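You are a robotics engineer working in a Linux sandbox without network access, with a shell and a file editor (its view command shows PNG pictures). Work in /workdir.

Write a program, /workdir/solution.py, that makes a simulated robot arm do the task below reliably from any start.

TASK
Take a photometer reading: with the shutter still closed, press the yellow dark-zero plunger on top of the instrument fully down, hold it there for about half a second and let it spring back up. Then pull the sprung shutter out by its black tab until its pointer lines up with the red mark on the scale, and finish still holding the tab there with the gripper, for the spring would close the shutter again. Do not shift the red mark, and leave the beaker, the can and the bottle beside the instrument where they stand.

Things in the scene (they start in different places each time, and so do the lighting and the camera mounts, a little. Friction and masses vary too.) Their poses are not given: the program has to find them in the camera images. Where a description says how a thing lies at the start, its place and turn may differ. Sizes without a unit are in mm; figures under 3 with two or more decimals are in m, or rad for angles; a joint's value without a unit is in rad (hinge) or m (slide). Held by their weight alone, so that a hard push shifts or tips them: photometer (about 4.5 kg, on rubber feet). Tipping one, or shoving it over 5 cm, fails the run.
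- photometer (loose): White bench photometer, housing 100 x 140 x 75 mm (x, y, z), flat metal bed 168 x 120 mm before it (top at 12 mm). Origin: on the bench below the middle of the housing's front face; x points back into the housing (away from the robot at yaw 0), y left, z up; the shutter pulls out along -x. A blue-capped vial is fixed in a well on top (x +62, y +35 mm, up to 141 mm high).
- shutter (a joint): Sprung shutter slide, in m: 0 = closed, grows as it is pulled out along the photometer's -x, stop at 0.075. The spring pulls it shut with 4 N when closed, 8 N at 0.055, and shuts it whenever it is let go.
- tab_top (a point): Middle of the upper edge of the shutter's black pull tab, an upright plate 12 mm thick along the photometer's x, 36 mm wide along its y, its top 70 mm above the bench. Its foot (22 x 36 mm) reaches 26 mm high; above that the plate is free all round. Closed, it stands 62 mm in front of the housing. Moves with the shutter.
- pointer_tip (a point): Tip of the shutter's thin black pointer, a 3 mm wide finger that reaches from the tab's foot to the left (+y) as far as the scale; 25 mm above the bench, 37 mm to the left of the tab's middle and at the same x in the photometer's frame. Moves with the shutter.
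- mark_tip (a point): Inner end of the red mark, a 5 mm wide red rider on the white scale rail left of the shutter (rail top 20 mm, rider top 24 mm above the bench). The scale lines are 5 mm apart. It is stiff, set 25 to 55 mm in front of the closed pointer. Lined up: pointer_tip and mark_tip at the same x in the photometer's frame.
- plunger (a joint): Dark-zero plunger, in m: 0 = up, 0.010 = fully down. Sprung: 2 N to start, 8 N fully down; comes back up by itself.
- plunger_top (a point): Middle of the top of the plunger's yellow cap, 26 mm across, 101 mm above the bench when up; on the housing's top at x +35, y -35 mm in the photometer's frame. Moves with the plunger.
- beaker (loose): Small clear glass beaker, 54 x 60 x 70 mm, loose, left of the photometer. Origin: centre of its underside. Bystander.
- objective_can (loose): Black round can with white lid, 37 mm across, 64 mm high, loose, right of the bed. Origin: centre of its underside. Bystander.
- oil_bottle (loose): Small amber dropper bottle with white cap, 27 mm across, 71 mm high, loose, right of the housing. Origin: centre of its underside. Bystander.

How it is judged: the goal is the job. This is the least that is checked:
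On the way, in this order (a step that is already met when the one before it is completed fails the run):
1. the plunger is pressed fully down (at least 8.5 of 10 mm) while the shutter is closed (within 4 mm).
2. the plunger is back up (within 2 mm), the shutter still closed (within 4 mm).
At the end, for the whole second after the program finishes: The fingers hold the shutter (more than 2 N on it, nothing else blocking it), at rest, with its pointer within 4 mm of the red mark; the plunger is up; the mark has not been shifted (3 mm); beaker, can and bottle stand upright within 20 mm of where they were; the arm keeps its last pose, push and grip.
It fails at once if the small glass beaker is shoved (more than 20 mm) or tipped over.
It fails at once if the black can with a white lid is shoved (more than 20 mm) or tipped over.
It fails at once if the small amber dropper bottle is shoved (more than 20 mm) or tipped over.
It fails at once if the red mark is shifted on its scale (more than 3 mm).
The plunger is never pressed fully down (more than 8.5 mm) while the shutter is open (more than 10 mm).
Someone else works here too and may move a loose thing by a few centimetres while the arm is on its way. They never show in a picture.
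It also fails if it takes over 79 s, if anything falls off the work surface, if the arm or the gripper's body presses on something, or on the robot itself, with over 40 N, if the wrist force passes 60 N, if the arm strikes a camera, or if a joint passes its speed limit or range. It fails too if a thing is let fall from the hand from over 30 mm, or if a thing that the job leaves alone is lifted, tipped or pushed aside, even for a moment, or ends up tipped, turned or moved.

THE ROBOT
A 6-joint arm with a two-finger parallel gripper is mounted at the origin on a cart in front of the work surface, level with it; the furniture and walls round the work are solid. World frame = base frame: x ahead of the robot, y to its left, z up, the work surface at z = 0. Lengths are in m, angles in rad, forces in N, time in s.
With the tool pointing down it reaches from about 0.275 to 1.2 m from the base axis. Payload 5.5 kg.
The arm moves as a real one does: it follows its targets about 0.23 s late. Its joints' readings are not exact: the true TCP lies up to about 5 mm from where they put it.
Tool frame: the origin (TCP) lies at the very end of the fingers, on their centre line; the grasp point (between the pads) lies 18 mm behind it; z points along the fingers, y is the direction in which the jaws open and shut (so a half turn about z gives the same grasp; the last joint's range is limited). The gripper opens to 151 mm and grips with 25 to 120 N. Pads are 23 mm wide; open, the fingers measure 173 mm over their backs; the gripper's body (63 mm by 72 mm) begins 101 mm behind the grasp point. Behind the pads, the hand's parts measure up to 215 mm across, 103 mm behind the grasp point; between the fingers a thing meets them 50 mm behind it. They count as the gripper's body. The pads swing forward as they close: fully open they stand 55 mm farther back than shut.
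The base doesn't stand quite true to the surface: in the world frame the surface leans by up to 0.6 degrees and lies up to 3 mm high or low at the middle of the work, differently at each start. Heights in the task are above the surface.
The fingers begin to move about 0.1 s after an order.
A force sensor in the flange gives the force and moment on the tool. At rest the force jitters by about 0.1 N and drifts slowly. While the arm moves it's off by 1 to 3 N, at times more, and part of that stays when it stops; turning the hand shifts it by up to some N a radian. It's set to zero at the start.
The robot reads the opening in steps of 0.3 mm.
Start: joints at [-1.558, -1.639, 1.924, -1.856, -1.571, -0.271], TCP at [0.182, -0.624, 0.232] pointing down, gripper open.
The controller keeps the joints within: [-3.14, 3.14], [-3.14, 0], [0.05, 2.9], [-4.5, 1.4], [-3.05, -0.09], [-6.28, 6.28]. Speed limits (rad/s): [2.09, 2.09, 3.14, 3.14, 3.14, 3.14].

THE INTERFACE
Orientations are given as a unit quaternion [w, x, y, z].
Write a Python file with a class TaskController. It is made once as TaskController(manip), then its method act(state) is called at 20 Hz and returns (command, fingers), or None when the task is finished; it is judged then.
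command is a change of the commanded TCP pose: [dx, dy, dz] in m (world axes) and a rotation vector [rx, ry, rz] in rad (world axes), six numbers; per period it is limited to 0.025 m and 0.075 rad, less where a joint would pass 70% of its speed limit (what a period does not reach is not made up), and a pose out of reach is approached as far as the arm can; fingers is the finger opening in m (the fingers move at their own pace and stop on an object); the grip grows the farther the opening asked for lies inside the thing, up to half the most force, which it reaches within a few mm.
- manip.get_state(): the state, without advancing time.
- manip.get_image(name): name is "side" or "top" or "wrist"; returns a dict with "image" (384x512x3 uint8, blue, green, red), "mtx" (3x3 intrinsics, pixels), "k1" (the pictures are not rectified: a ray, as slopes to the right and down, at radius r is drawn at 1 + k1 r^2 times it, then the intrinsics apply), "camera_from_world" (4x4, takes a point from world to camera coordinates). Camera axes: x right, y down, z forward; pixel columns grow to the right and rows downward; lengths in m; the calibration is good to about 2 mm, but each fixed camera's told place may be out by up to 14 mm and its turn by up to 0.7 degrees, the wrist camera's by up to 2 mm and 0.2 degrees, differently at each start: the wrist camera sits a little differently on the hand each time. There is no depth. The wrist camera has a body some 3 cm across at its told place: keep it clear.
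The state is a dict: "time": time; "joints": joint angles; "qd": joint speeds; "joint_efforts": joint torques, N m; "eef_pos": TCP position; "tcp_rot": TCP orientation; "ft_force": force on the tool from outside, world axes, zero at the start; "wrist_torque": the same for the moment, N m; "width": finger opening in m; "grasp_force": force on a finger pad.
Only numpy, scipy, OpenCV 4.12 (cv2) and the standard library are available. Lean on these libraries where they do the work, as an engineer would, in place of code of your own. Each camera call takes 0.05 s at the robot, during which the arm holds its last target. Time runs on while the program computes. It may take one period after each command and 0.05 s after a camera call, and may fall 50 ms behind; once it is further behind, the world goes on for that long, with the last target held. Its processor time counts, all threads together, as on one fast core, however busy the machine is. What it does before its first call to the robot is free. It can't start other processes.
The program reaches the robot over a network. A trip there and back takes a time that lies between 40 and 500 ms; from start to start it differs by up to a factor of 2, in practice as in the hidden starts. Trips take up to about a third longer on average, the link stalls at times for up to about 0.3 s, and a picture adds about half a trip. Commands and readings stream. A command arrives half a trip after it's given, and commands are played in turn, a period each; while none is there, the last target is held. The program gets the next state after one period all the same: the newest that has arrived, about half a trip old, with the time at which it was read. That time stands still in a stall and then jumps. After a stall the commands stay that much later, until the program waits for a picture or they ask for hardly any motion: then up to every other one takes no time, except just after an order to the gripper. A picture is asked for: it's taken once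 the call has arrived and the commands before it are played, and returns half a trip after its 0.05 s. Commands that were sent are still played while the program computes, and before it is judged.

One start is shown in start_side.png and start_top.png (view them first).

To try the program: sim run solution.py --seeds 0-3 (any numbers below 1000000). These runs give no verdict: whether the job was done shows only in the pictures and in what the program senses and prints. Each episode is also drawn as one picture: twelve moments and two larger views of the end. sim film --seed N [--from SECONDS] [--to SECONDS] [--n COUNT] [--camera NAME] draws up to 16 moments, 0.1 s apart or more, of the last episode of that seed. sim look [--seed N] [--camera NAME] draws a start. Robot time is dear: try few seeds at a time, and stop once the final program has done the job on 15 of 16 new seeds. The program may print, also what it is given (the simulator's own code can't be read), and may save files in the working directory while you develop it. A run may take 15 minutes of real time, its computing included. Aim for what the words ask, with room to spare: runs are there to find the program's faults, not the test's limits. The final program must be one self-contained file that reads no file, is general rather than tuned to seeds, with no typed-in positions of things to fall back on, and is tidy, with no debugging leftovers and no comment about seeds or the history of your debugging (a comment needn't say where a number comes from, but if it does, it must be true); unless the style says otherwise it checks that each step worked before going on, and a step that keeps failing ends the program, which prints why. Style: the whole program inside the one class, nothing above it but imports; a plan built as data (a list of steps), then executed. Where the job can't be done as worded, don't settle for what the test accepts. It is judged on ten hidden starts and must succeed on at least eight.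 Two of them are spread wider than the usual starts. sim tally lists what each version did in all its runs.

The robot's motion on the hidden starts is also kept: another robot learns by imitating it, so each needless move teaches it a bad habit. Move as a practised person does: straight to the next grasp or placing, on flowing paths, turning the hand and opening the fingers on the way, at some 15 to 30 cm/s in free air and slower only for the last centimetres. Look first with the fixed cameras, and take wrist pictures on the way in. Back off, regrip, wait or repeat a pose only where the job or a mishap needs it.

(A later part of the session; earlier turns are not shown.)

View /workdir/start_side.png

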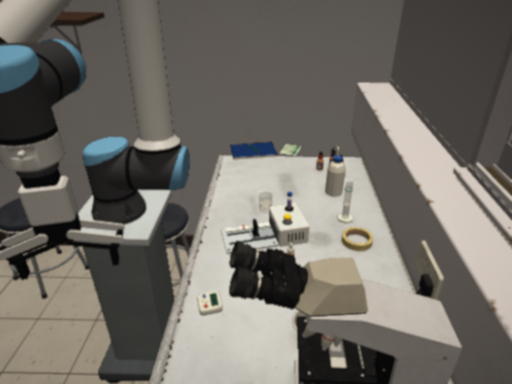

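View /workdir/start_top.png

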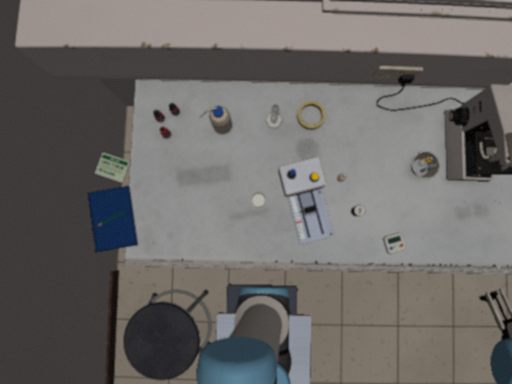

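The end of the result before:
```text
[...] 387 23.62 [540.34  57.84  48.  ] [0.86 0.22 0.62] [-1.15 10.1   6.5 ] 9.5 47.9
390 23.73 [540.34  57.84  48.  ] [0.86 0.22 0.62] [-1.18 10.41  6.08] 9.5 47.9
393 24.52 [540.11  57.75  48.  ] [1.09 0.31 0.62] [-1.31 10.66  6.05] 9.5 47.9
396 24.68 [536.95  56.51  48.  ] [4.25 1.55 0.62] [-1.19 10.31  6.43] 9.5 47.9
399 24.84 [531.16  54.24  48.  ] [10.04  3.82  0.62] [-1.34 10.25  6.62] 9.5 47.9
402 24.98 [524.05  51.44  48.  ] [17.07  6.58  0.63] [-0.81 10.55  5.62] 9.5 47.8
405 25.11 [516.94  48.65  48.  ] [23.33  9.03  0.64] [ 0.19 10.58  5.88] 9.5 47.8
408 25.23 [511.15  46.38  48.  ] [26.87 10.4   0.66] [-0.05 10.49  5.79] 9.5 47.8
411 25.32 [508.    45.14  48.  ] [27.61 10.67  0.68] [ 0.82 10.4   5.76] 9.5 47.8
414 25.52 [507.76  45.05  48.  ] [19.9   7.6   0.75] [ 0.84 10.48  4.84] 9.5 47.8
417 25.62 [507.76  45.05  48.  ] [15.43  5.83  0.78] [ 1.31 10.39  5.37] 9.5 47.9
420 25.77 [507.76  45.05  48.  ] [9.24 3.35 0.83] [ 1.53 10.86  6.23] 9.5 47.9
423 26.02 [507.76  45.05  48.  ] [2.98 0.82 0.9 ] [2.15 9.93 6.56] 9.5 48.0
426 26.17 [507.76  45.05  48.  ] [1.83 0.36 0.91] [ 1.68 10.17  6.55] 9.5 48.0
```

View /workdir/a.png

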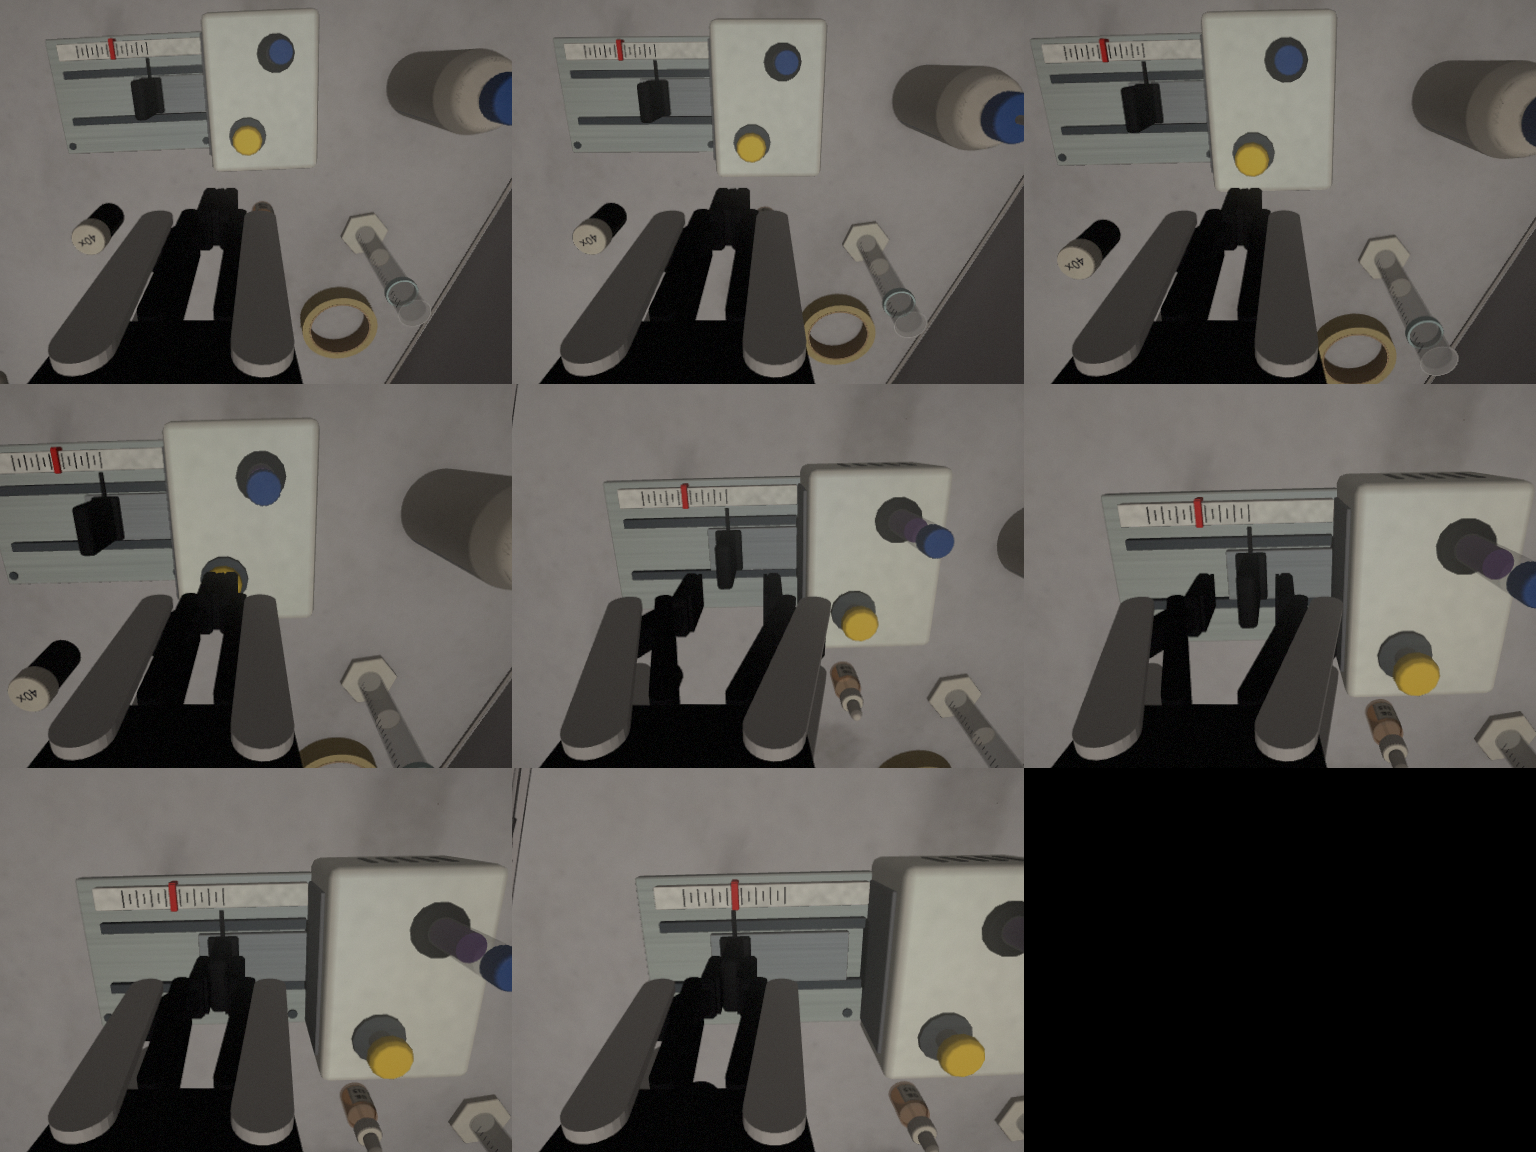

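```bash
cd /workdir; cat > cal.py <<'E'
import pickle,cv2,numpy as np,glob
from scipy.optimize import least_squares
np.set_printoptions(precision=2,suppress=True,linewidth=200)
log,pics=pickle.load(open('data/p1_414.320.pkl','rb'))
P=[p[0] for p in pics]
def proj(im,X):
    T=im['camera_from_world'];c=T[:3,:3]@X+T[:3,3];s=c[:2]/c[2];s=s*(1+im['k1']*s@s);return im['mtx'][:2,:2]@s+im['mtx'][:2,2]
def blobs(im,h0,dh,smin):
    h=cv2.cvtColor(im['image'],cv2.COLOR_BGR2HSV).astype(int)
    m=(abs((h[...,0]-h0+90)%180-90)<=dh)&(h[...,1]>smin)&(h[...,2]>40)
    n,l,s,c=cv2.connectedComponentsWithStats(m.astype(np.uint8))
    return [(c[i],s[i,4],np.median(h[l==i],0)) for i in range(1,n) if s[i,4]>=3]
G={'y':(24,8,130,[.645,.061,.1],[1,2,3,5,6,7]),'b':(110,10,90,[.645,.137,.137],[1,2,3,4,5]),'r':(0,8,110,[.488,.088,.024],[1,2,3,4,5,6,7,8])}
out={}
for k,(h,dh,s,X,idx) in G.items():
    obs=[]
    for i in idx:
        b=min([b for b in blobs(P[i],h,dh,s) if b[1]>30],key=lambda b:np.linalg.norm(b[0]-proj(P[i],np.array(X))));obs.append(b[0])
        T=P[i]['camera_from_world'];d=(T@np.r_[X,1])[2]
        print(k,i,b,'area mm2',b[1]*(d/P[i]['mtx'][0,0]*1e3)**2)
    r=least_squares(lambda X:np.concatenate([proj(P[i],X)-o for i,o in zip(idx,obs)]),X);print(k,r.x*1e3,r.fun);out[k]=r.x*1e3
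d=out['b']-out['y'];yaw=np.arctan2(d[1],d[0])-np.arctan2(70,27);print(np.hypot(*d[:2]),yaw*57.3)
d=out['r']-out['y'];print(d[0]*np.cos(yaw)+d[1]*np.sin(yaw)+35,-d[0]*np.sin(yaw)+d[1]*np.cos(yaw)-35)
cv2.imwrite('a.png',cv2.resize(P[6]['image'][80:260,60:340],None,fx=5,fy=5,interpolation=cv2.INTER_CUBIC))
for f in sorted(glob.glob('data/s*.pkl')):
    d=pickle.load(open(f,'rb'))
    for k,(h,dh,s,X,idx) in G.items():
        print(f,k,[(b[0].round(),int(b[1]),b[2]) for b in blobs(d['top'],h+(3 if k=='y' else 0),dh+2,s if k!='r' else 50) if 190<b[0][0]<380 and 130<b[0][1]<260])
E
python3 cal.py | sed 's/array//g'
```

View /workdir/a.png

```text
y 1 (([246.89, 140.22]), np.int32(644), ([ 23., 159., 167.])) area mm2 475.0548833073973
y 2 (([238.82, 147.34]), np.int32(636), ([ 23., 161., 168.])) area mm2 473.39753737027
y 3 (([227.46, 159.23]), np.int32(851), ([ 23., 166., 165.])) area mm2 475.7418589030551
y 5 (([347.39, 239.97]), np.int32(901), ([ 23., 167., 167.])) area mm2 449.78741021607317
y 6 (([392.43, 291.4 ]), np.int32(1371), ([ 22., 171., 165.])) area mm2 441.18211125521344
y 7 (([390.28, 290.39]), np.int32(1381), ([ 22., 171., 165.])) area mm2 446.7059041285895
y [645.25  61.8  100.56] [ 0.24 -0.23  0.12 -0.26  0.06 -0.04  0.1   0.12 -0.38 -0.03  0.01  0.29]
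b 1 (([280.74,  51.43]), np.int32(434), ([111., 108.,  99.])) area mm2 209.94135413358842
b 2 (([274.29,  62.33]), np.int32(424), ([111., 108., 100.])) area mm2 207.96944414219527
b 3 (([264.43,  59.91]), np.int32(626), ([110., 110.,  97.])) area mm2 214.1035628143371
b 4 (([263.56, 103.92]), np.int32(865), ([110., 112.,  97.])) area mm2 206.20724817947652
b 5 (([426.57, 159.26]), np.int32(644), ([111., 116.,  96.])) area mm2 190.31152618911338
b [644.53 136.82 142.88] [ 0.31 -0.18  0.28 -0.23  0.17 -0.1  -0.28 -0.03 -0.31  0.44]
r 1 (([111.27,  48.09]), np.int32(109), ([  1., 188., 131.])) area mm2 105.6783995969618
r 2 (([107.22,  49.05]), np.int32(111), ([  1., 188., 130.])) area mm2 107.37799943428338
r 3 (([79.47, 49.4 ]), np.int32(147), ([  1., 198., 126.])) area mm2 111.4870944312494
r 4 (([55.45, 74.77]), np.int32(206), ([  1. , 208.5, 122. ])) area mm2 123.45433240889759
r 5 (([172.32, 111.73]), np.int32(144), ([  1., 181., 137.])) area mm2 99.21779797780049
r 6 (([174.17, 127.83]), np.int32(218), ([  1. , 182.5, 139. ])) area mm2 104.0221885467381
r 7 (([172.82, 127.72]), np.int32(216), ([  1., 185., 139.])) area mm2 103.28199850418125
r 8 (([222.59, 126.8 ]), np.int32(205), ([  1., 174., 148.])) area mm2 98.0795435790359
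r [491.97  88.8   25.13] [ 0.4  -0.33  0.31 -0.34  0.02 -0.18 -0.01  0.4  -0.05 -0.06 -0.3   0.31 -0.19  0.15  0.03 -0.15]
75.01733230266873 21.640324011530808
-97.52243072400978 46.614833156237125
data/s00.pkl y [(([306., 153.]), 45, ([ 24., 255., 181.]))]
data/s00.pkl b [(([289., 136.]), 22, ([112. , 140. , 119.5]))]
data/s00.pkl r [(([269., 188.]), 10, ([  2. ,  78.5, 154.5]))]
data/s01.pkl y [(([239., 155.]), 46, ([ 26. , 255. , 176.5]))]
data/s01.pkl b [(([214., 154.]), 22, ([110., 150., 102.]))]
data/s01.pkl r [(([231., 204.]), 15, ([  3.,  81., 156.]))]
data/s02.pkl y [(([278., 175.]), 43, ([ 24., 223., 187.]))]
data/s02.pkl b [(([255., 167.]), 22, ([111.5, 157. , 115. ]))]
data/s02.pkl r [(([256., 216.]), 15, ([  1.,  70., 171.]))]
data/s03.pkl y [(([304., 186.]), 47, ([ 25., 255., 178.]))]
data/s03.pkl b [(([287., 168.]), 21, ([111., 159., 112.]))]
data/s03.pkl r [(([261., 219.]), 14, ([  2. ,  84.5, 162. ]))]
data/s04.pkl y [(([293., 169.]), 49, ([ 29., 255., 170.]))]
data/s04.pkl b [(([275., 152.]), 23, ([111., 159., 107.]))]
data/s04.pkl r [(([255., 204.]), 17, ([178.,  86., 151.]))]
data/s05.pkl y [(([262., 160.]), 44, ([ 29. , 231. , 167.5]))]
data/s05.pkl b [(([242., 146.]), 22, ([112. , 148. , 105.5]))]
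data/s05.pkl r [(([232., 195.]), 16, ([  0.5,  79.5, 157. ]))]
data/s06.pkl y [(([315., 156.]), 41, ([ 29., 191., 166.]))]
data/s06.pkl b [(([296., 143.]), 17, ([113., 129., 103.]))]
data/s06.pkl r [(([283., 201.]), 15, ([178.,  75., 149.]))]
data/s07.pkl y [(([231., 162.]), 51, ([ 29., 244., 165.]))]
data/s07.pkl b [(([210., 147.]), 22, ([111. , 157.5, 102. ]))]
data/s07.pkl r [(([198., 198.]), 16, ([  2.,  88., 148.]))]
```

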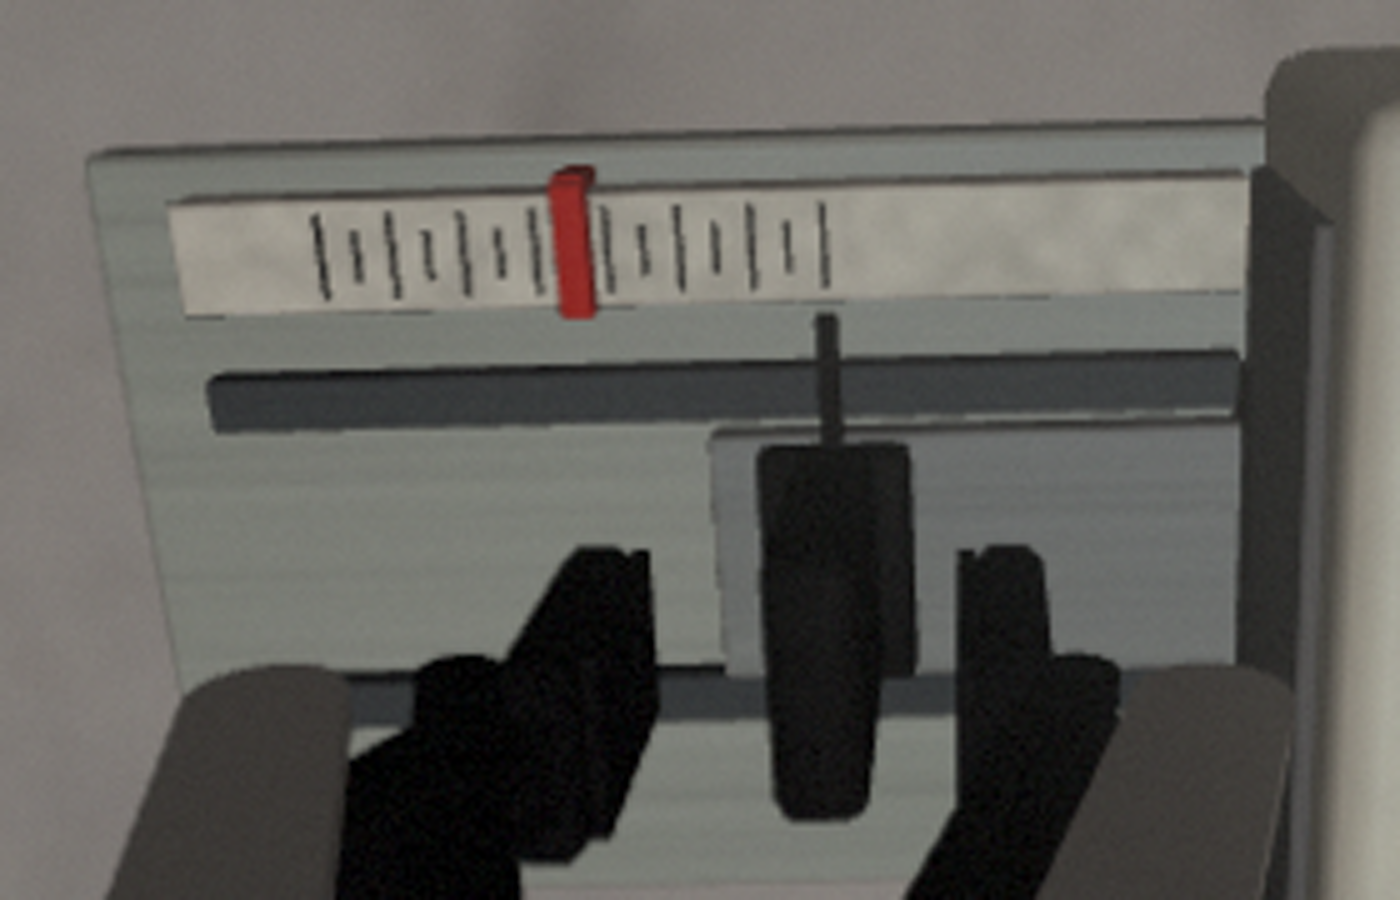

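```bash
cd /workdir; cat > solution.py <<'E'
import itertools

import cv2
import numpy as np
from scipy.interpolate import BPoly
from scipy.optimize import least_squares
from scipy.spatial.transform import Rotation


class TaskController:
    """Dark-zeroes the photometer, then holds its shutter at the red mark.

    The hand points down, its jaws along the slide and its camera on the side of the scale.
    Every step is a generator of arm commands that returns None, or what went wrong.
    """

    PERIOD = 0.05
    TRIES = 3

    # The photometer in its own frame (m).
    PLUNGER_TOP = np.array([0.035, -0.035, 0.101])
    STROKE = 0.010
    PRELOAD, SPRING_RATE = 2.0, 600.0           # N, N/m
    TAB_CLOSED_X = -0.062
    MARK_X = (-0.117, -0.087)
    POINTER_Y, POINTER_Z = (0.030, 0.036), 0.024
    # Coloured parts: middle of the patch seen, its area (m^2), OpenCV hue and hue tolerance.
    SPOTS = {
        "plunger": dict(at=(0.035, -0.035, 0.098), area=460e-6, hue=26, spread=11),
        "vial": dict(at=(0.062, 0.035, 0.140), area=205e-6, hue=111, spread=11),
        "mark": dict(at=(-0.102, 0.047, 0.0225), area=110e-6, hue=0, spread=11),
    }

    # Places of the TCP in the photometer's frame (m); the fingers hide nothing from the views.
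    WIDE_VIEW = np.array([0.000, -0.060, 0.360])
    FAR_VIEW = np.array([0.005, -0.068, 0.235])
    NEAR_VIEW = np.array([0.032, -0.053, 0.133])
    OVER_TAB_Z, GRASP_Z = 0.092, 0.043
    GRASP_BIAS = -0.002     # closing off centre then draws the shutter out, not against its stop
    SQUEEZE = 0.001         # commanded beyond the stroke, to take up the give of the arm

    SHUT, OPEN, GRIP = 0.0, 0.038, 0.008        # finger openings (m)
    FAST, BRISK, SLOW, CREEP = 0.28, 0.18, 0.08, 0.016      # m/s
    ACCELERATION = 0.5                          # m/s^2
    TURN_RATE = 1.3                             # rad/s
    BUMP = 25.0                                 # N
    HOLD = 0.55                                 # s
    ALIGNED = 0.0012                            # m

    def __init__(self, manip):
        self.manip = manip
        self.state = None
        self.target = self.heading = None       # commanded TCP place and yaw
        self.fingers = None
        self.origin = self.yaw = None           # pose of the photometer
        self.tab_x = self.TAB_CLOSED_X
        # "mend" is run after a fault; the plan then goes on from "again", or from the same step.
        self.plan = [
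            dict(name="find the photometer", do=self.survey, mend=[]),
            dict(name="approach", do=lambda: self.look_from(self.FAR_VIEW, self.FAST),
                 mend=[self.search]),
            dict(name="close in", do=lambda: self.look_from(self.NEAR_VIEW, self.BRISK),
                 mend=[self.search]),
            dict(name="press the plunger", do=self.press, mend=[self.search], again="close in"),
            dict(name="let the plunger up", do=self.lift_over_tab, mend=[self.search],
                 again="close in"),
            dict(name="sight the tab", do=self.sight_tab, mend=[self.search, self.reach_tab]),
            dict(name="grasp the tab", do=self.grasp, again="sight the tab",
                 mend=[self.let_go, self.search, self.reach_tab]),
            dict(name="pull to the mark", do=self.pull, again="sight the tab",
                 mend=[self.let_go, self.search, self.reach_tab]),
        ]
        self.commands = self.execute()

    def act(self, state):
        self.state = state
        if self.target is None:
            self.target = np.array(state["eef_pos"], float)
            tool_x = Rotation.from_quat(state["tcp_rot"], scalar_first=True).apply([1, 0, 0])
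            self.heading = np.arctan2(tool_x[1], tool_x[0])
            self.fingers = state["width"]
        command = next(self.commands, None)
        return None if command is None else (command, self.fingers)

    def execute(self):
        names = [step["name"] for step in self.plan]
        faults = dict.fromkeys(names, 0)
        index = 0
        while index < len(self.plan):
            step = self.plan[index]
            fault = yield from step["do"]()
            if fault is None:
                index += 1
                continue
            faults[step["name"]] += 1
            print(f"{step['name']}: {fault}")
            if faults[step["name"]] == self.TRIES:
                print(f"Giving up: '{step['name']}' failed {self.TRIES} times.")
                return
            for mend in step["mend"]:
                fault = yield from mend()
                if fault:
                    print(f"Giving up: could not recover, {fault}.")
                    return
            index = names.index(step.get("again", step["name"]))
        print("Done: dark zero pressed, shutter held at the mark.")

    # ---------------------------------------------------------------- steps

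    def survey(self):
        if self.locate("top") or self.locate("side"):
            return None
        yield from self.pause(0.5)
        return "the fixed cameras do not show the photometer"

    def look_from(self, view, speed):
        self.fingers = self.SHUT
        fault = yield from self.glide([self.world(view)], speed)
        if fault or self.locate("wrist"):
            return fault
        return "the wrist camera does not show the photometer"

    def press(self):
        """Feel for the cap, push it one stroke down from there and hold it."""
        top = self.world(self.PLUNGER_TOP)
        fault = yield from self.glide([top + self.up(0.014), top + self.up(0.005)],
                                      self.SLOW, end_speed=self.CREEP)
        if fault:
            return fault
        self.tare = self.state["ft_force"][2]
        free_z = self.height()
        unloaded = [self.tare]
        waited = 0.0
        while self.state["grasp_force"] < 0.4 and self.push() < 3.0:
            free_z = self.height()
            unloaded.append(self.state["ft_force"][2])
            self.tare = np.median(unloaded[-12:])
            waited += self.PERIOD
            if waited > 4.0:
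                return "the fingers did not meet the cap"
            # Readings come late: stay within a stroke of the last one that was free of the cap.
            yield self.creep_to(max(free_z, top[2] - 0.001) - self.STROKE)

        sunk = (self.push() - self.PRELOAD) / self.SPRING_RATE
        cap_z = np.clip(self.height() + sunk, self.height(), max(free_z, self.height()))
        self.origin[2] = cap_z - self.PLUNGER_TOP[2]
        bottom = cap_z - self.STROKE - self.SQUEEZE
        while self.target[2] > bottom + 1e-6:
            if self.push() > self.BUMP:
                return "the fingers met something rigid"
            yield self.creep_to(bottom)

        for held in np.arange(0.0, 2.5, self.PERIOD):
            down = cap_z - self.height() > 0.9 * self.STROKE and self.push() > 5.5
            if down and held >= self.HOLD:
                return None
            yield self.step_to(self.target)
        return "the plunger did not go fully down"

    def lift_over_tab(self):
        """Rise off the plunger and swing over to the tab, feeling that the cap follows."""
        cap_z = self.world(self.PLUNGER_TOP)[2]
        over_tab = self.world([self.tab_x, 0.0, self.OVER_TAB_Z])
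        clear = np.r_[self.target[:2], cap_z + 0.006]
        path = itertools.chain(
            self.glide([clear], self.SLOW, end_speed=self.SLOW),
            self.glide([clear + self.up(0.025), over_tab + self.up(0.035), over_tab],
                       self.BRISK, start_speed=self.SLOW))
        lost = 0
        for command in path:
            if self.target[2] > clear[2] + 0.005:
                self.fingers = self.OPEN
            if self.height() < cap_z - 0.003 and self.state["grasp_force"] < 0.2:
                lost += self.push() < 1.0
            yield command
        return "the plunger did not follow the fingers up" if lost > 1 else None

    def sight_tab(self):
        scale = self.read_scale()
        if scale is None or abs(scale["pointer"] - self.TAB_CLOSED_X) > 0.008:
            yield self.step_to(self.target)
            return "the closed shutter is not where it was expected"
        self.origin = self.world([scale["pointer"] - self.TAB_CLOSED_X, scale["sideways"], 0.0])
        return None

    def grasp(self):
        grip = self.world([self.TAB_CLOSED_X + self.GRASP_BIAS, 0.0, self.GRASP_Z])
        fault = yield from self.glide([grip + self.up(0.035), grip], self.SLOW)
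        if fault:
            return fault
        yield from self.pause(0.2)
        self.fingers = self.GRIP
        yield from self.pause(0.45)
        self.scale = self.read_scale()
        for _ in range(30):
            if self.holding():
                return None
            yield self.step_to(self.target)
        return "the tab is not between the pads"

    def pull(self):
        """Move by the gap seen between pointer and mark until there is none."""
        for _ in range(5):
            if not self.holding():
                return "the tab slipped from the fingers"
            if self.scale is not None:
                gap = self.scale["mark"] - self.scale["pointer"]
                if abs(gap) < self.ALIGNED:
                    return None
                fault = yield from self.glide([self.target + self.axes().apply([gap, 0, 0])],
                                              self.SLOW, turn=False)
                if fault:
                    return fault
            yield from self.pause(0.45)
            self.scale = self.read_scale()
            yield self.step_to(self.target)
        return "the pointer was not seen to line up with the mark"

    # ---------------------------------------------------------------- recovery

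    def search(self):
        """Rise clear of everything and find the photometer afresh."""
        view = self.world(self.WIDE_VIEW)
        yield from self.glide([np.r_[self.target[:2], view[2]], view], self.BRISK, guard=False)
        if self.locate("wrist") or self.locate("side") or self.locate("top"):
            return None
        return "no camera shows the photometer"

    def reach_tab(self):
        self.fingers = self.OPEN
        over_tab = self.world([self.TAB_CLOSED_X, 0.0, self.OVER_TAB_Z])
        return (yield from self.glide([over_tab + self.up(0.1), over_tab], self.BRISK))

    def let_go(self):
        """Ease the shutter shut before opening, so that it does not slam."""
        if self.holding():
            pulled = self.TAB_CLOSED_X + 2 * self.GRASP_BIAS - self.local(self.target)[0]
            shut = self.target + self.axes().apply([max(pulled, 0.0), 0, 0])
            yield from self.glide([shut], self.SLOW, turn=False, guard=False)
        self.fingers = self.OPEN
        yield from self.pause(0.6)

    # ---------------------------------------------------------------- motion and touch

    def glide(self, points, speed, start_speed=0.0, end_speed=0.0, turn=True, guard=True):
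        """Follow the Bezier curve from the target through the control points, squaring the hand."""
        controls = np.array([self.target, *points])
        curve = BPoly(controls[:, None, :], [0, 1])
        knots = np.linspace(0, 1, 100)
        arc = np.r_[0, np.cumsum(np.linalg.norm(np.diff(curve(knots), axis=0), axis=1))]
        length = arc[-1]
        heading = self.heading
        swing = self.yaw + np.pi / 2 - heading if turn else 0.0
        speed = min(speed, self.TURN_RATE * length / max(abs(swing), 1e-6))
        force = np.array(self.state["ft_force"])
        done, pace = 0.0, start_speed
        while done < length:
            if guard and np.linalg.norm(self.state["ft_force"] - force) > self.BUMP:
                yield from self.glide([self.state["eef_pos"]], self.BRISK, turn=False, guard=False)
                return "the hand ran into something"
            change = self.ACCELERATION * self.PERIOD
            braking = np.sqrt(end_speed ** 2 + 2 * self.ACCELERATION * (length - done)) - change / 2
            pace = min(speed, pace + change, max(braking, end_speed, change / 4))
            done = min(length, done + pace * self.PERIOD)
            yield self.step_to(curve(np.interp(done, arc, knots)), heading + swing * done / length)
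        return None

    def step_to(self, place, heading=None):
        heading = self.heading if heading is None else heading
        command = np.r_[place - self.target, 0.0, 0.0, heading - self.heading]
        self.target, self.heading = np.array(place), heading
        return command

    def creep_to(self, z):
        drop = np.clip(self.target[2] - z, 0.0, self.CREEP * self.PERIOD)
        return self.step_to(self.target - self.up(drop))

    def pause(self, seconds):
        for _ in range(round(seconds / self.PERIOD)):
            yield self.step_to(self.target)

    def height(self):
        return self.state["eef_pos"][2]

    def push(self):
        return self.state["ft_force"][2] - self.tare

    def holding(self):
        return self.state["grasp_force"] > 10.0 and 0.006 < self.state["width"] < 0.016

    # ---------------------------------------------------------------- frames

    @staticmethod
    def up(distance):
        return np.array([0.0, 0.0, distance])

    def axes(self):
        return Rotation.from_euler("z", self.yaw)

    def world(self, points):
        return self.origin + self.axes().apply(points)

    def local(self, points):
        return self.axes().inv().apply(points - self.origin)

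    # ---------------------------------------------------------------- vision

    @staticmethod
    def project(picture, points):
        pose = picture["camera_from_world"]
        pixels, _ = cv2.projectPoints(np.asarray(points, float), cv2.Rodrigues(pose[:3, :3])[0],
                                      pose[:3, 3], picture["mtx"], np.r_[picture["k1"], 0, 0, 0])
        return pixels[:, 0]

    @staticmethod
    def back_project(picture, pixel, z):
        """The point at height z that is drawn at the pixel, and its depth before the camera."""
        slopes = cv2.undistortPoints(np.array([[pixel]], float), picture["mtx"],
                                     np.r_[picture["k1"], 0, 0, 0])[0, 0]
        camera = np.linalg.inv(picture["camera_from_world"])
        ray = camera[:3, :3] @ np.r_[slopes, 1.0]
        depth = (z - camera[2, 3]) / ray[2]
        return camera[:3, 3] + depth * ray, depth

    def spots(self, picture, name, floor=0.0):
        """Whole patches with the colour and size of a part, each as (pixel, world point)."""
        spot = self.SPOTS[name]
        image = picture["image"]
        hue, saturation, value = cv2.split(cv2.cvtColor(image, cv2.COLOR_BGR2HSV).astype(np.float32))
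        chroma = saturation * value / 255
        mask = (abs((hue - spot["hue"] + 90) % 180 - 90) <= spot["spread"])
        mask &= (saturation > 50) & (chroma > 18)
        _, labels, stats, _ = cv2.connectedComponentsWithStats(mask.astype(np.uint8))
        found = []
        for label in np.flatnonzero(stats[1:, cv2.CC_STAT_AREA] >= 5) + 1:
            x, y, w, h, _ = stats[label]
            if min(x, y) == 0 or x + w == image.shape[1] or y + h == image.shape[0]:
                continue
            patch = chroma[y:y + h, x:x + w] * (labels[y:y + h, x:x + w] == label)
            rows, columns = np.nonzero(patch > 0.45 * patch.max())
            pixel = np.array([x + columns.mean(), y + rows.mean()])
            point, depth = self.back_project(picture, pixel, floor + spot["at"][2])
            size = len(rows) * (depth / picture["mtx"][0, 0]) ** 2 / spot["area"]
            if depth > 0 and 0.65 < size < 2.2:
                found.append((pixel, point))
        return found

    def locate(self, camera):
        """Fit the photometer's pose to its coloured parts in a new picture; True if found."""
        picture = self.manip.get_image(camera)
        model = np.array([spot["at"] for spot in self.SPOTS.values()])
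        plungers, vials, marks = (self.spots(picture, name) for name in self.SPOTS)
        span = (model[1] - model[0])[:2]
        fits = []
        for plunger, vial in itertools.product(plungers, vials):
            seen = (vial[1] - plunger[1])[:2]
            if abs(np.linalg.norm(seen) - np.linalg.norm(span)) > 0.015:
                continue
            yaw = np.angle(complex(*seen) / complex(*span))
            axes = Rotation.from_euler("z", yaw)
            origin = plunger[1] - axes.apply(model[0])
            near = [mark for mark in marks
                    if np.linalg.norm(mark[1] - origin - axes.apply(model[2])) < 0.035]
            pixels = np.array([pixel for pixel, _ in [plunger, vial] + near[:1]])
            fit = least_squares(self.misfit, np.r_[origin, yaw, 0.0], args=(picture, model, pixels))
            if fit.cost < 15:
                fits.append((not near, fit.cost, tuple(fit.x)))
        if fits:
            best = min(fits)[2]
            self.origin, self.yaw = np.array(best[:3]), best[3]
        return bool(fits)

    def misfit(self, guess, picture, model, pixels):
        """Pixel errors, and priors on the bench's height and the mark's setting, in sigmas."""
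        origin, yaw, setting = guess[:3], guess[3], guess[4]
        points = model + [[0, 0, 0], [0, 0, 0], [setting, 0, 0]]
        drawn = self.project(picture, origin + Rotation.from_euler("z", yaw).apply(points))
        return np.r_[(drawn[:len(pixels)] - pixels).ravel() / 0.6, origin[2] / 0.004, setting / 0.015]

    def read_scale(self):
        """Pointer and mark along the photometer's x in a new wrist picture, or None."""
        picture = self.manip.get_image("wrist")
        expected = self.SPOTS["mark"]["at"]
        marks = [self.local(point) for _, point in self.spots(picture, "mark", self.origin[2])]
        marks = [mark for mark in marks if np.all(abs(mark - expected)[:2] < (0.030, 0.008))]
        if len(marks) != 1:
            return None
        sideways = marks[0][1] - expected[1]

        # The pointer is the dark notch in the strip between the guide rail and the scale.
        xs = np.arange(-0.140, -0.040, 0.0002)
        ys = np.linspace(*self.POINTER_Y, 10) + sideways
        grid = np.stack(np.meshgrid(xs, ys, [self.POINTER_Z]), axis=-1).reshape(-1, 3)
        pixels = self.project(picture, self.world(grid)).reshape(len(ys), len(xs), 2)
        strip = cv2.remap(picture["image"].max(axis=2), pixels.astype(np.float32), None,
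                          cv2.INTER_LINEAR, borderMode=cv2.BORDER_REPLICATE).mean(axis=0)
        notch = 1 - strip / np.median(strip)
        dark = (notch > notch.max() / 2) & (abs(xs - xs[notch.argmax()]) < 0.006)
        if notch.max() < 0.25 or not 0.0015 < np.ptp(xs[dark]) < 0.006:
            return None
        return dict(pointer=np.average(xs[dark], weights=notch[dark]), mark=marks[0][0],
                    sideways=sideways)
E
cat > wrap_tail.py <<'E'

import pickle, os
Base=TaskController
class Spy:
    def __init__(s,m): s.m=m; s.pics=[]
    def get_image(s,n):
        p=s.m.get_image(n); s.pics.append((n,p)); return p
class TaskController(Base):
    def __init__(s,m):
        s.spy=Spy(m); s.log=[]; super().__init__(s.spy)
    def locate(s,c):
        r=super().locate(c)
        print('t=%.1f locate'%s.state['time'],c,r,*(((s.origin*1e3).round(1),'%.2f'%np.degrees(s.yaw)) if r else ()))
        return r
    def read_scale(s):
        r=super().read_scale()
        print('t=%.1f scale z=%.1f'%(s.state['time'],s.origin[2]*1e3),r and {k:round(float(v)*1e3,2) for k,v in r.items()})
        return r
    def act(s,st):
        r=super().act(st)
        s.log.append((dict(st),s.target.copy(),s.fingers,len(s.spy.pics)))
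        if r is None:
            key='%.4f'%s.spy.pics[0][1]['camera_from_world'][0,3]
            pickle.dump((s.log,s.spy.pics,s.origin,s.yaw),open('/workdir/data/r%s.pkl'%key,'wb'))
            cap=s.origin[2]+.101
            L=[l[0] for l in s.log if l[2]==0 and l[0]['eef_pos'][2]<cap-.0085]
            if L: print('key',key,'depth %.2f pad %.1f hold(>8.5) %.2f'%((cap-min(l['eef_pos'][2] for l in L))*1e3,max(l['grasp_force'] for l in L),L[-1]['time']-L[0]['time']),'end w %.1f g %.1f qd %.4f'%(st['width']*1e3,st['grasp_force'],abs(st['qd']).max()))
        return r
E
cat > off.py <<'E'
import pickle,glob,numpy as np,time
from solution import TaskController as T
class M:
    def get_image(s,n): return s.p
m=M();c=T(m)
def go(tag,p):
    m.p=p;t=time.time();r=c.locate('');print(tag,r,(c.origin*1e3).round(1) if r else '',np.degrees(c.yaw).round(2) if r else '','%.0fms'%((time.time()-t)*1e3),[len(c.spots(p,n)) for n in c.SPOTS])
for f in sorted(glob.glob('data/s*.pkl')):
    d=pickle.load(open(f,'rb'))
    for n in('top','side'): go(f+n,d[n])
log,pics=pickle.load(open('data/p1_414.320.pkl','rb'))
for p,_ in pics: go('w',p[0] if isinstance(p,tuple) else p); print(c.read_scale())
E
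python3 off.py
```

```text
data/s00.pkltop True [ 6.451e+02 -1.014e+02 -1.000e-01] -19.9 38ms [1, 1, 6]
data/s00.pklside False   22ms [0, 1, 5]
data/s01.pkltop True [ 5.853e+02  9.760e+01 -3.000e-01] 20.9 29ms [1, 1, 4]
data/s01.pklside False   21ms [1, 0, 4]
data/s02.pkltop True [ 5.477e+02 -2.510e+01 -1.000e-01] 4.4 25ms [1, 1, 2]
data/s02.pklside False   21ms [0, 0, 4]
data/s03.pkltop True [ 5.55e+02 -7.18e+01  1.00e-01] -24.14 28ms [1, 1, 2]
data/s03.pklside False   22ms [0, 1, 3]
data/s04.pkltop True [ 5.985e+02 -5.690e+01 -2.000e-01] -20.49 27ms [1, 1, 4]
data/s04.pklside False   21ms [1, 0, 3]
data/s05.pkltop True [ 6.169e+02  3.570e+01 -2.000e-01] -10.86 26ms [1, 1, 4]
data/s05.pklside True [ 6.133e+02  4.860e+01 -2.000e-01] -10.82 28ms [1, 1, 4]
data/s06.pkltop True [ 6.174e+02 -1.408e+02  2.000e-01] -5.09 26ms [1, 1, 2]
data/s06.pklside True [ 6.300e+02 -1.203e+02  1.000e-01] -6.64 27ms [2, 1, 4]
data/s07.pkltop True [ 5.952e+02  1.161e+02 -2.000e-01] -13.14 27ms [1, 1, 3]
data/s07.pklside False   20ms [0, 1, 3]
w True [ 5.853e+02  9.760e+01 -3.000e-01] 20.9 29ms [1, 1, 4]
None
w True [599.8  80.9   2.3] 21.89 26ms [1, 1, 1]
{'pointer': np.float64(-0.06295626508838656), 'mark': np.float64(-0.09781388497307877), 'sideways': np.float64(-8.522508953359709e-05)}
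w True [599.9  80.8   2.2] 22.0 25ms [1, 1, 1]
{'pointer': np.float64(-0.06292680553443601), 'mark': np.float64(-0.09785503188214231), 'sideways': np.float64(-0.00011265213683742115)}
w True [599.9  81.    2.6] 21.89 25ms [1, 1, 1]
{'pointer': np.float64(-0.06287368687966163), 'mark': np.float64(-0.09777908176232372), 'sideways': np.float64(-9.336789603123924e-05)}
w False   20ms [0, 1, 1]
{'pointer': np.float64(-0.06267496285289527), 'mark': np.float64(-0.09767223303026419), 'sideways': np.float64(-4.538534327285654e-05)}
w True [599.8  81.3   3.5] 22.06 26ms [1, 1, 1]
{'pointer': np.float64(-0.062469444708113595), 'mark': np.float64(-0.09708119365592363), 'sideways': np.float64(-2.9889194823877474e-05)}
w False   20ms [1, 0, 1]
{'pointer': np.float64(-0.06231460203470753), 'mark': np.float64(-0.09689856030267657), 'sideways': np.float64(-5.1140609159533446e-06)}
w False   20ms [1, 0, 1]
{'pointer': np.float64(-0.064073044512737), 'mark': np.float64(-0.09699132071771605), 'sideways': np.float64(-6.458242371761708e-05)}
w False   21ms [1, 0, 1]
{'pointer': np.float64(-0.09866353797019047), 'mark': np.float64(-0.09716047894008793), 'sideways': np.float64(0.00021234681787848236)}
```

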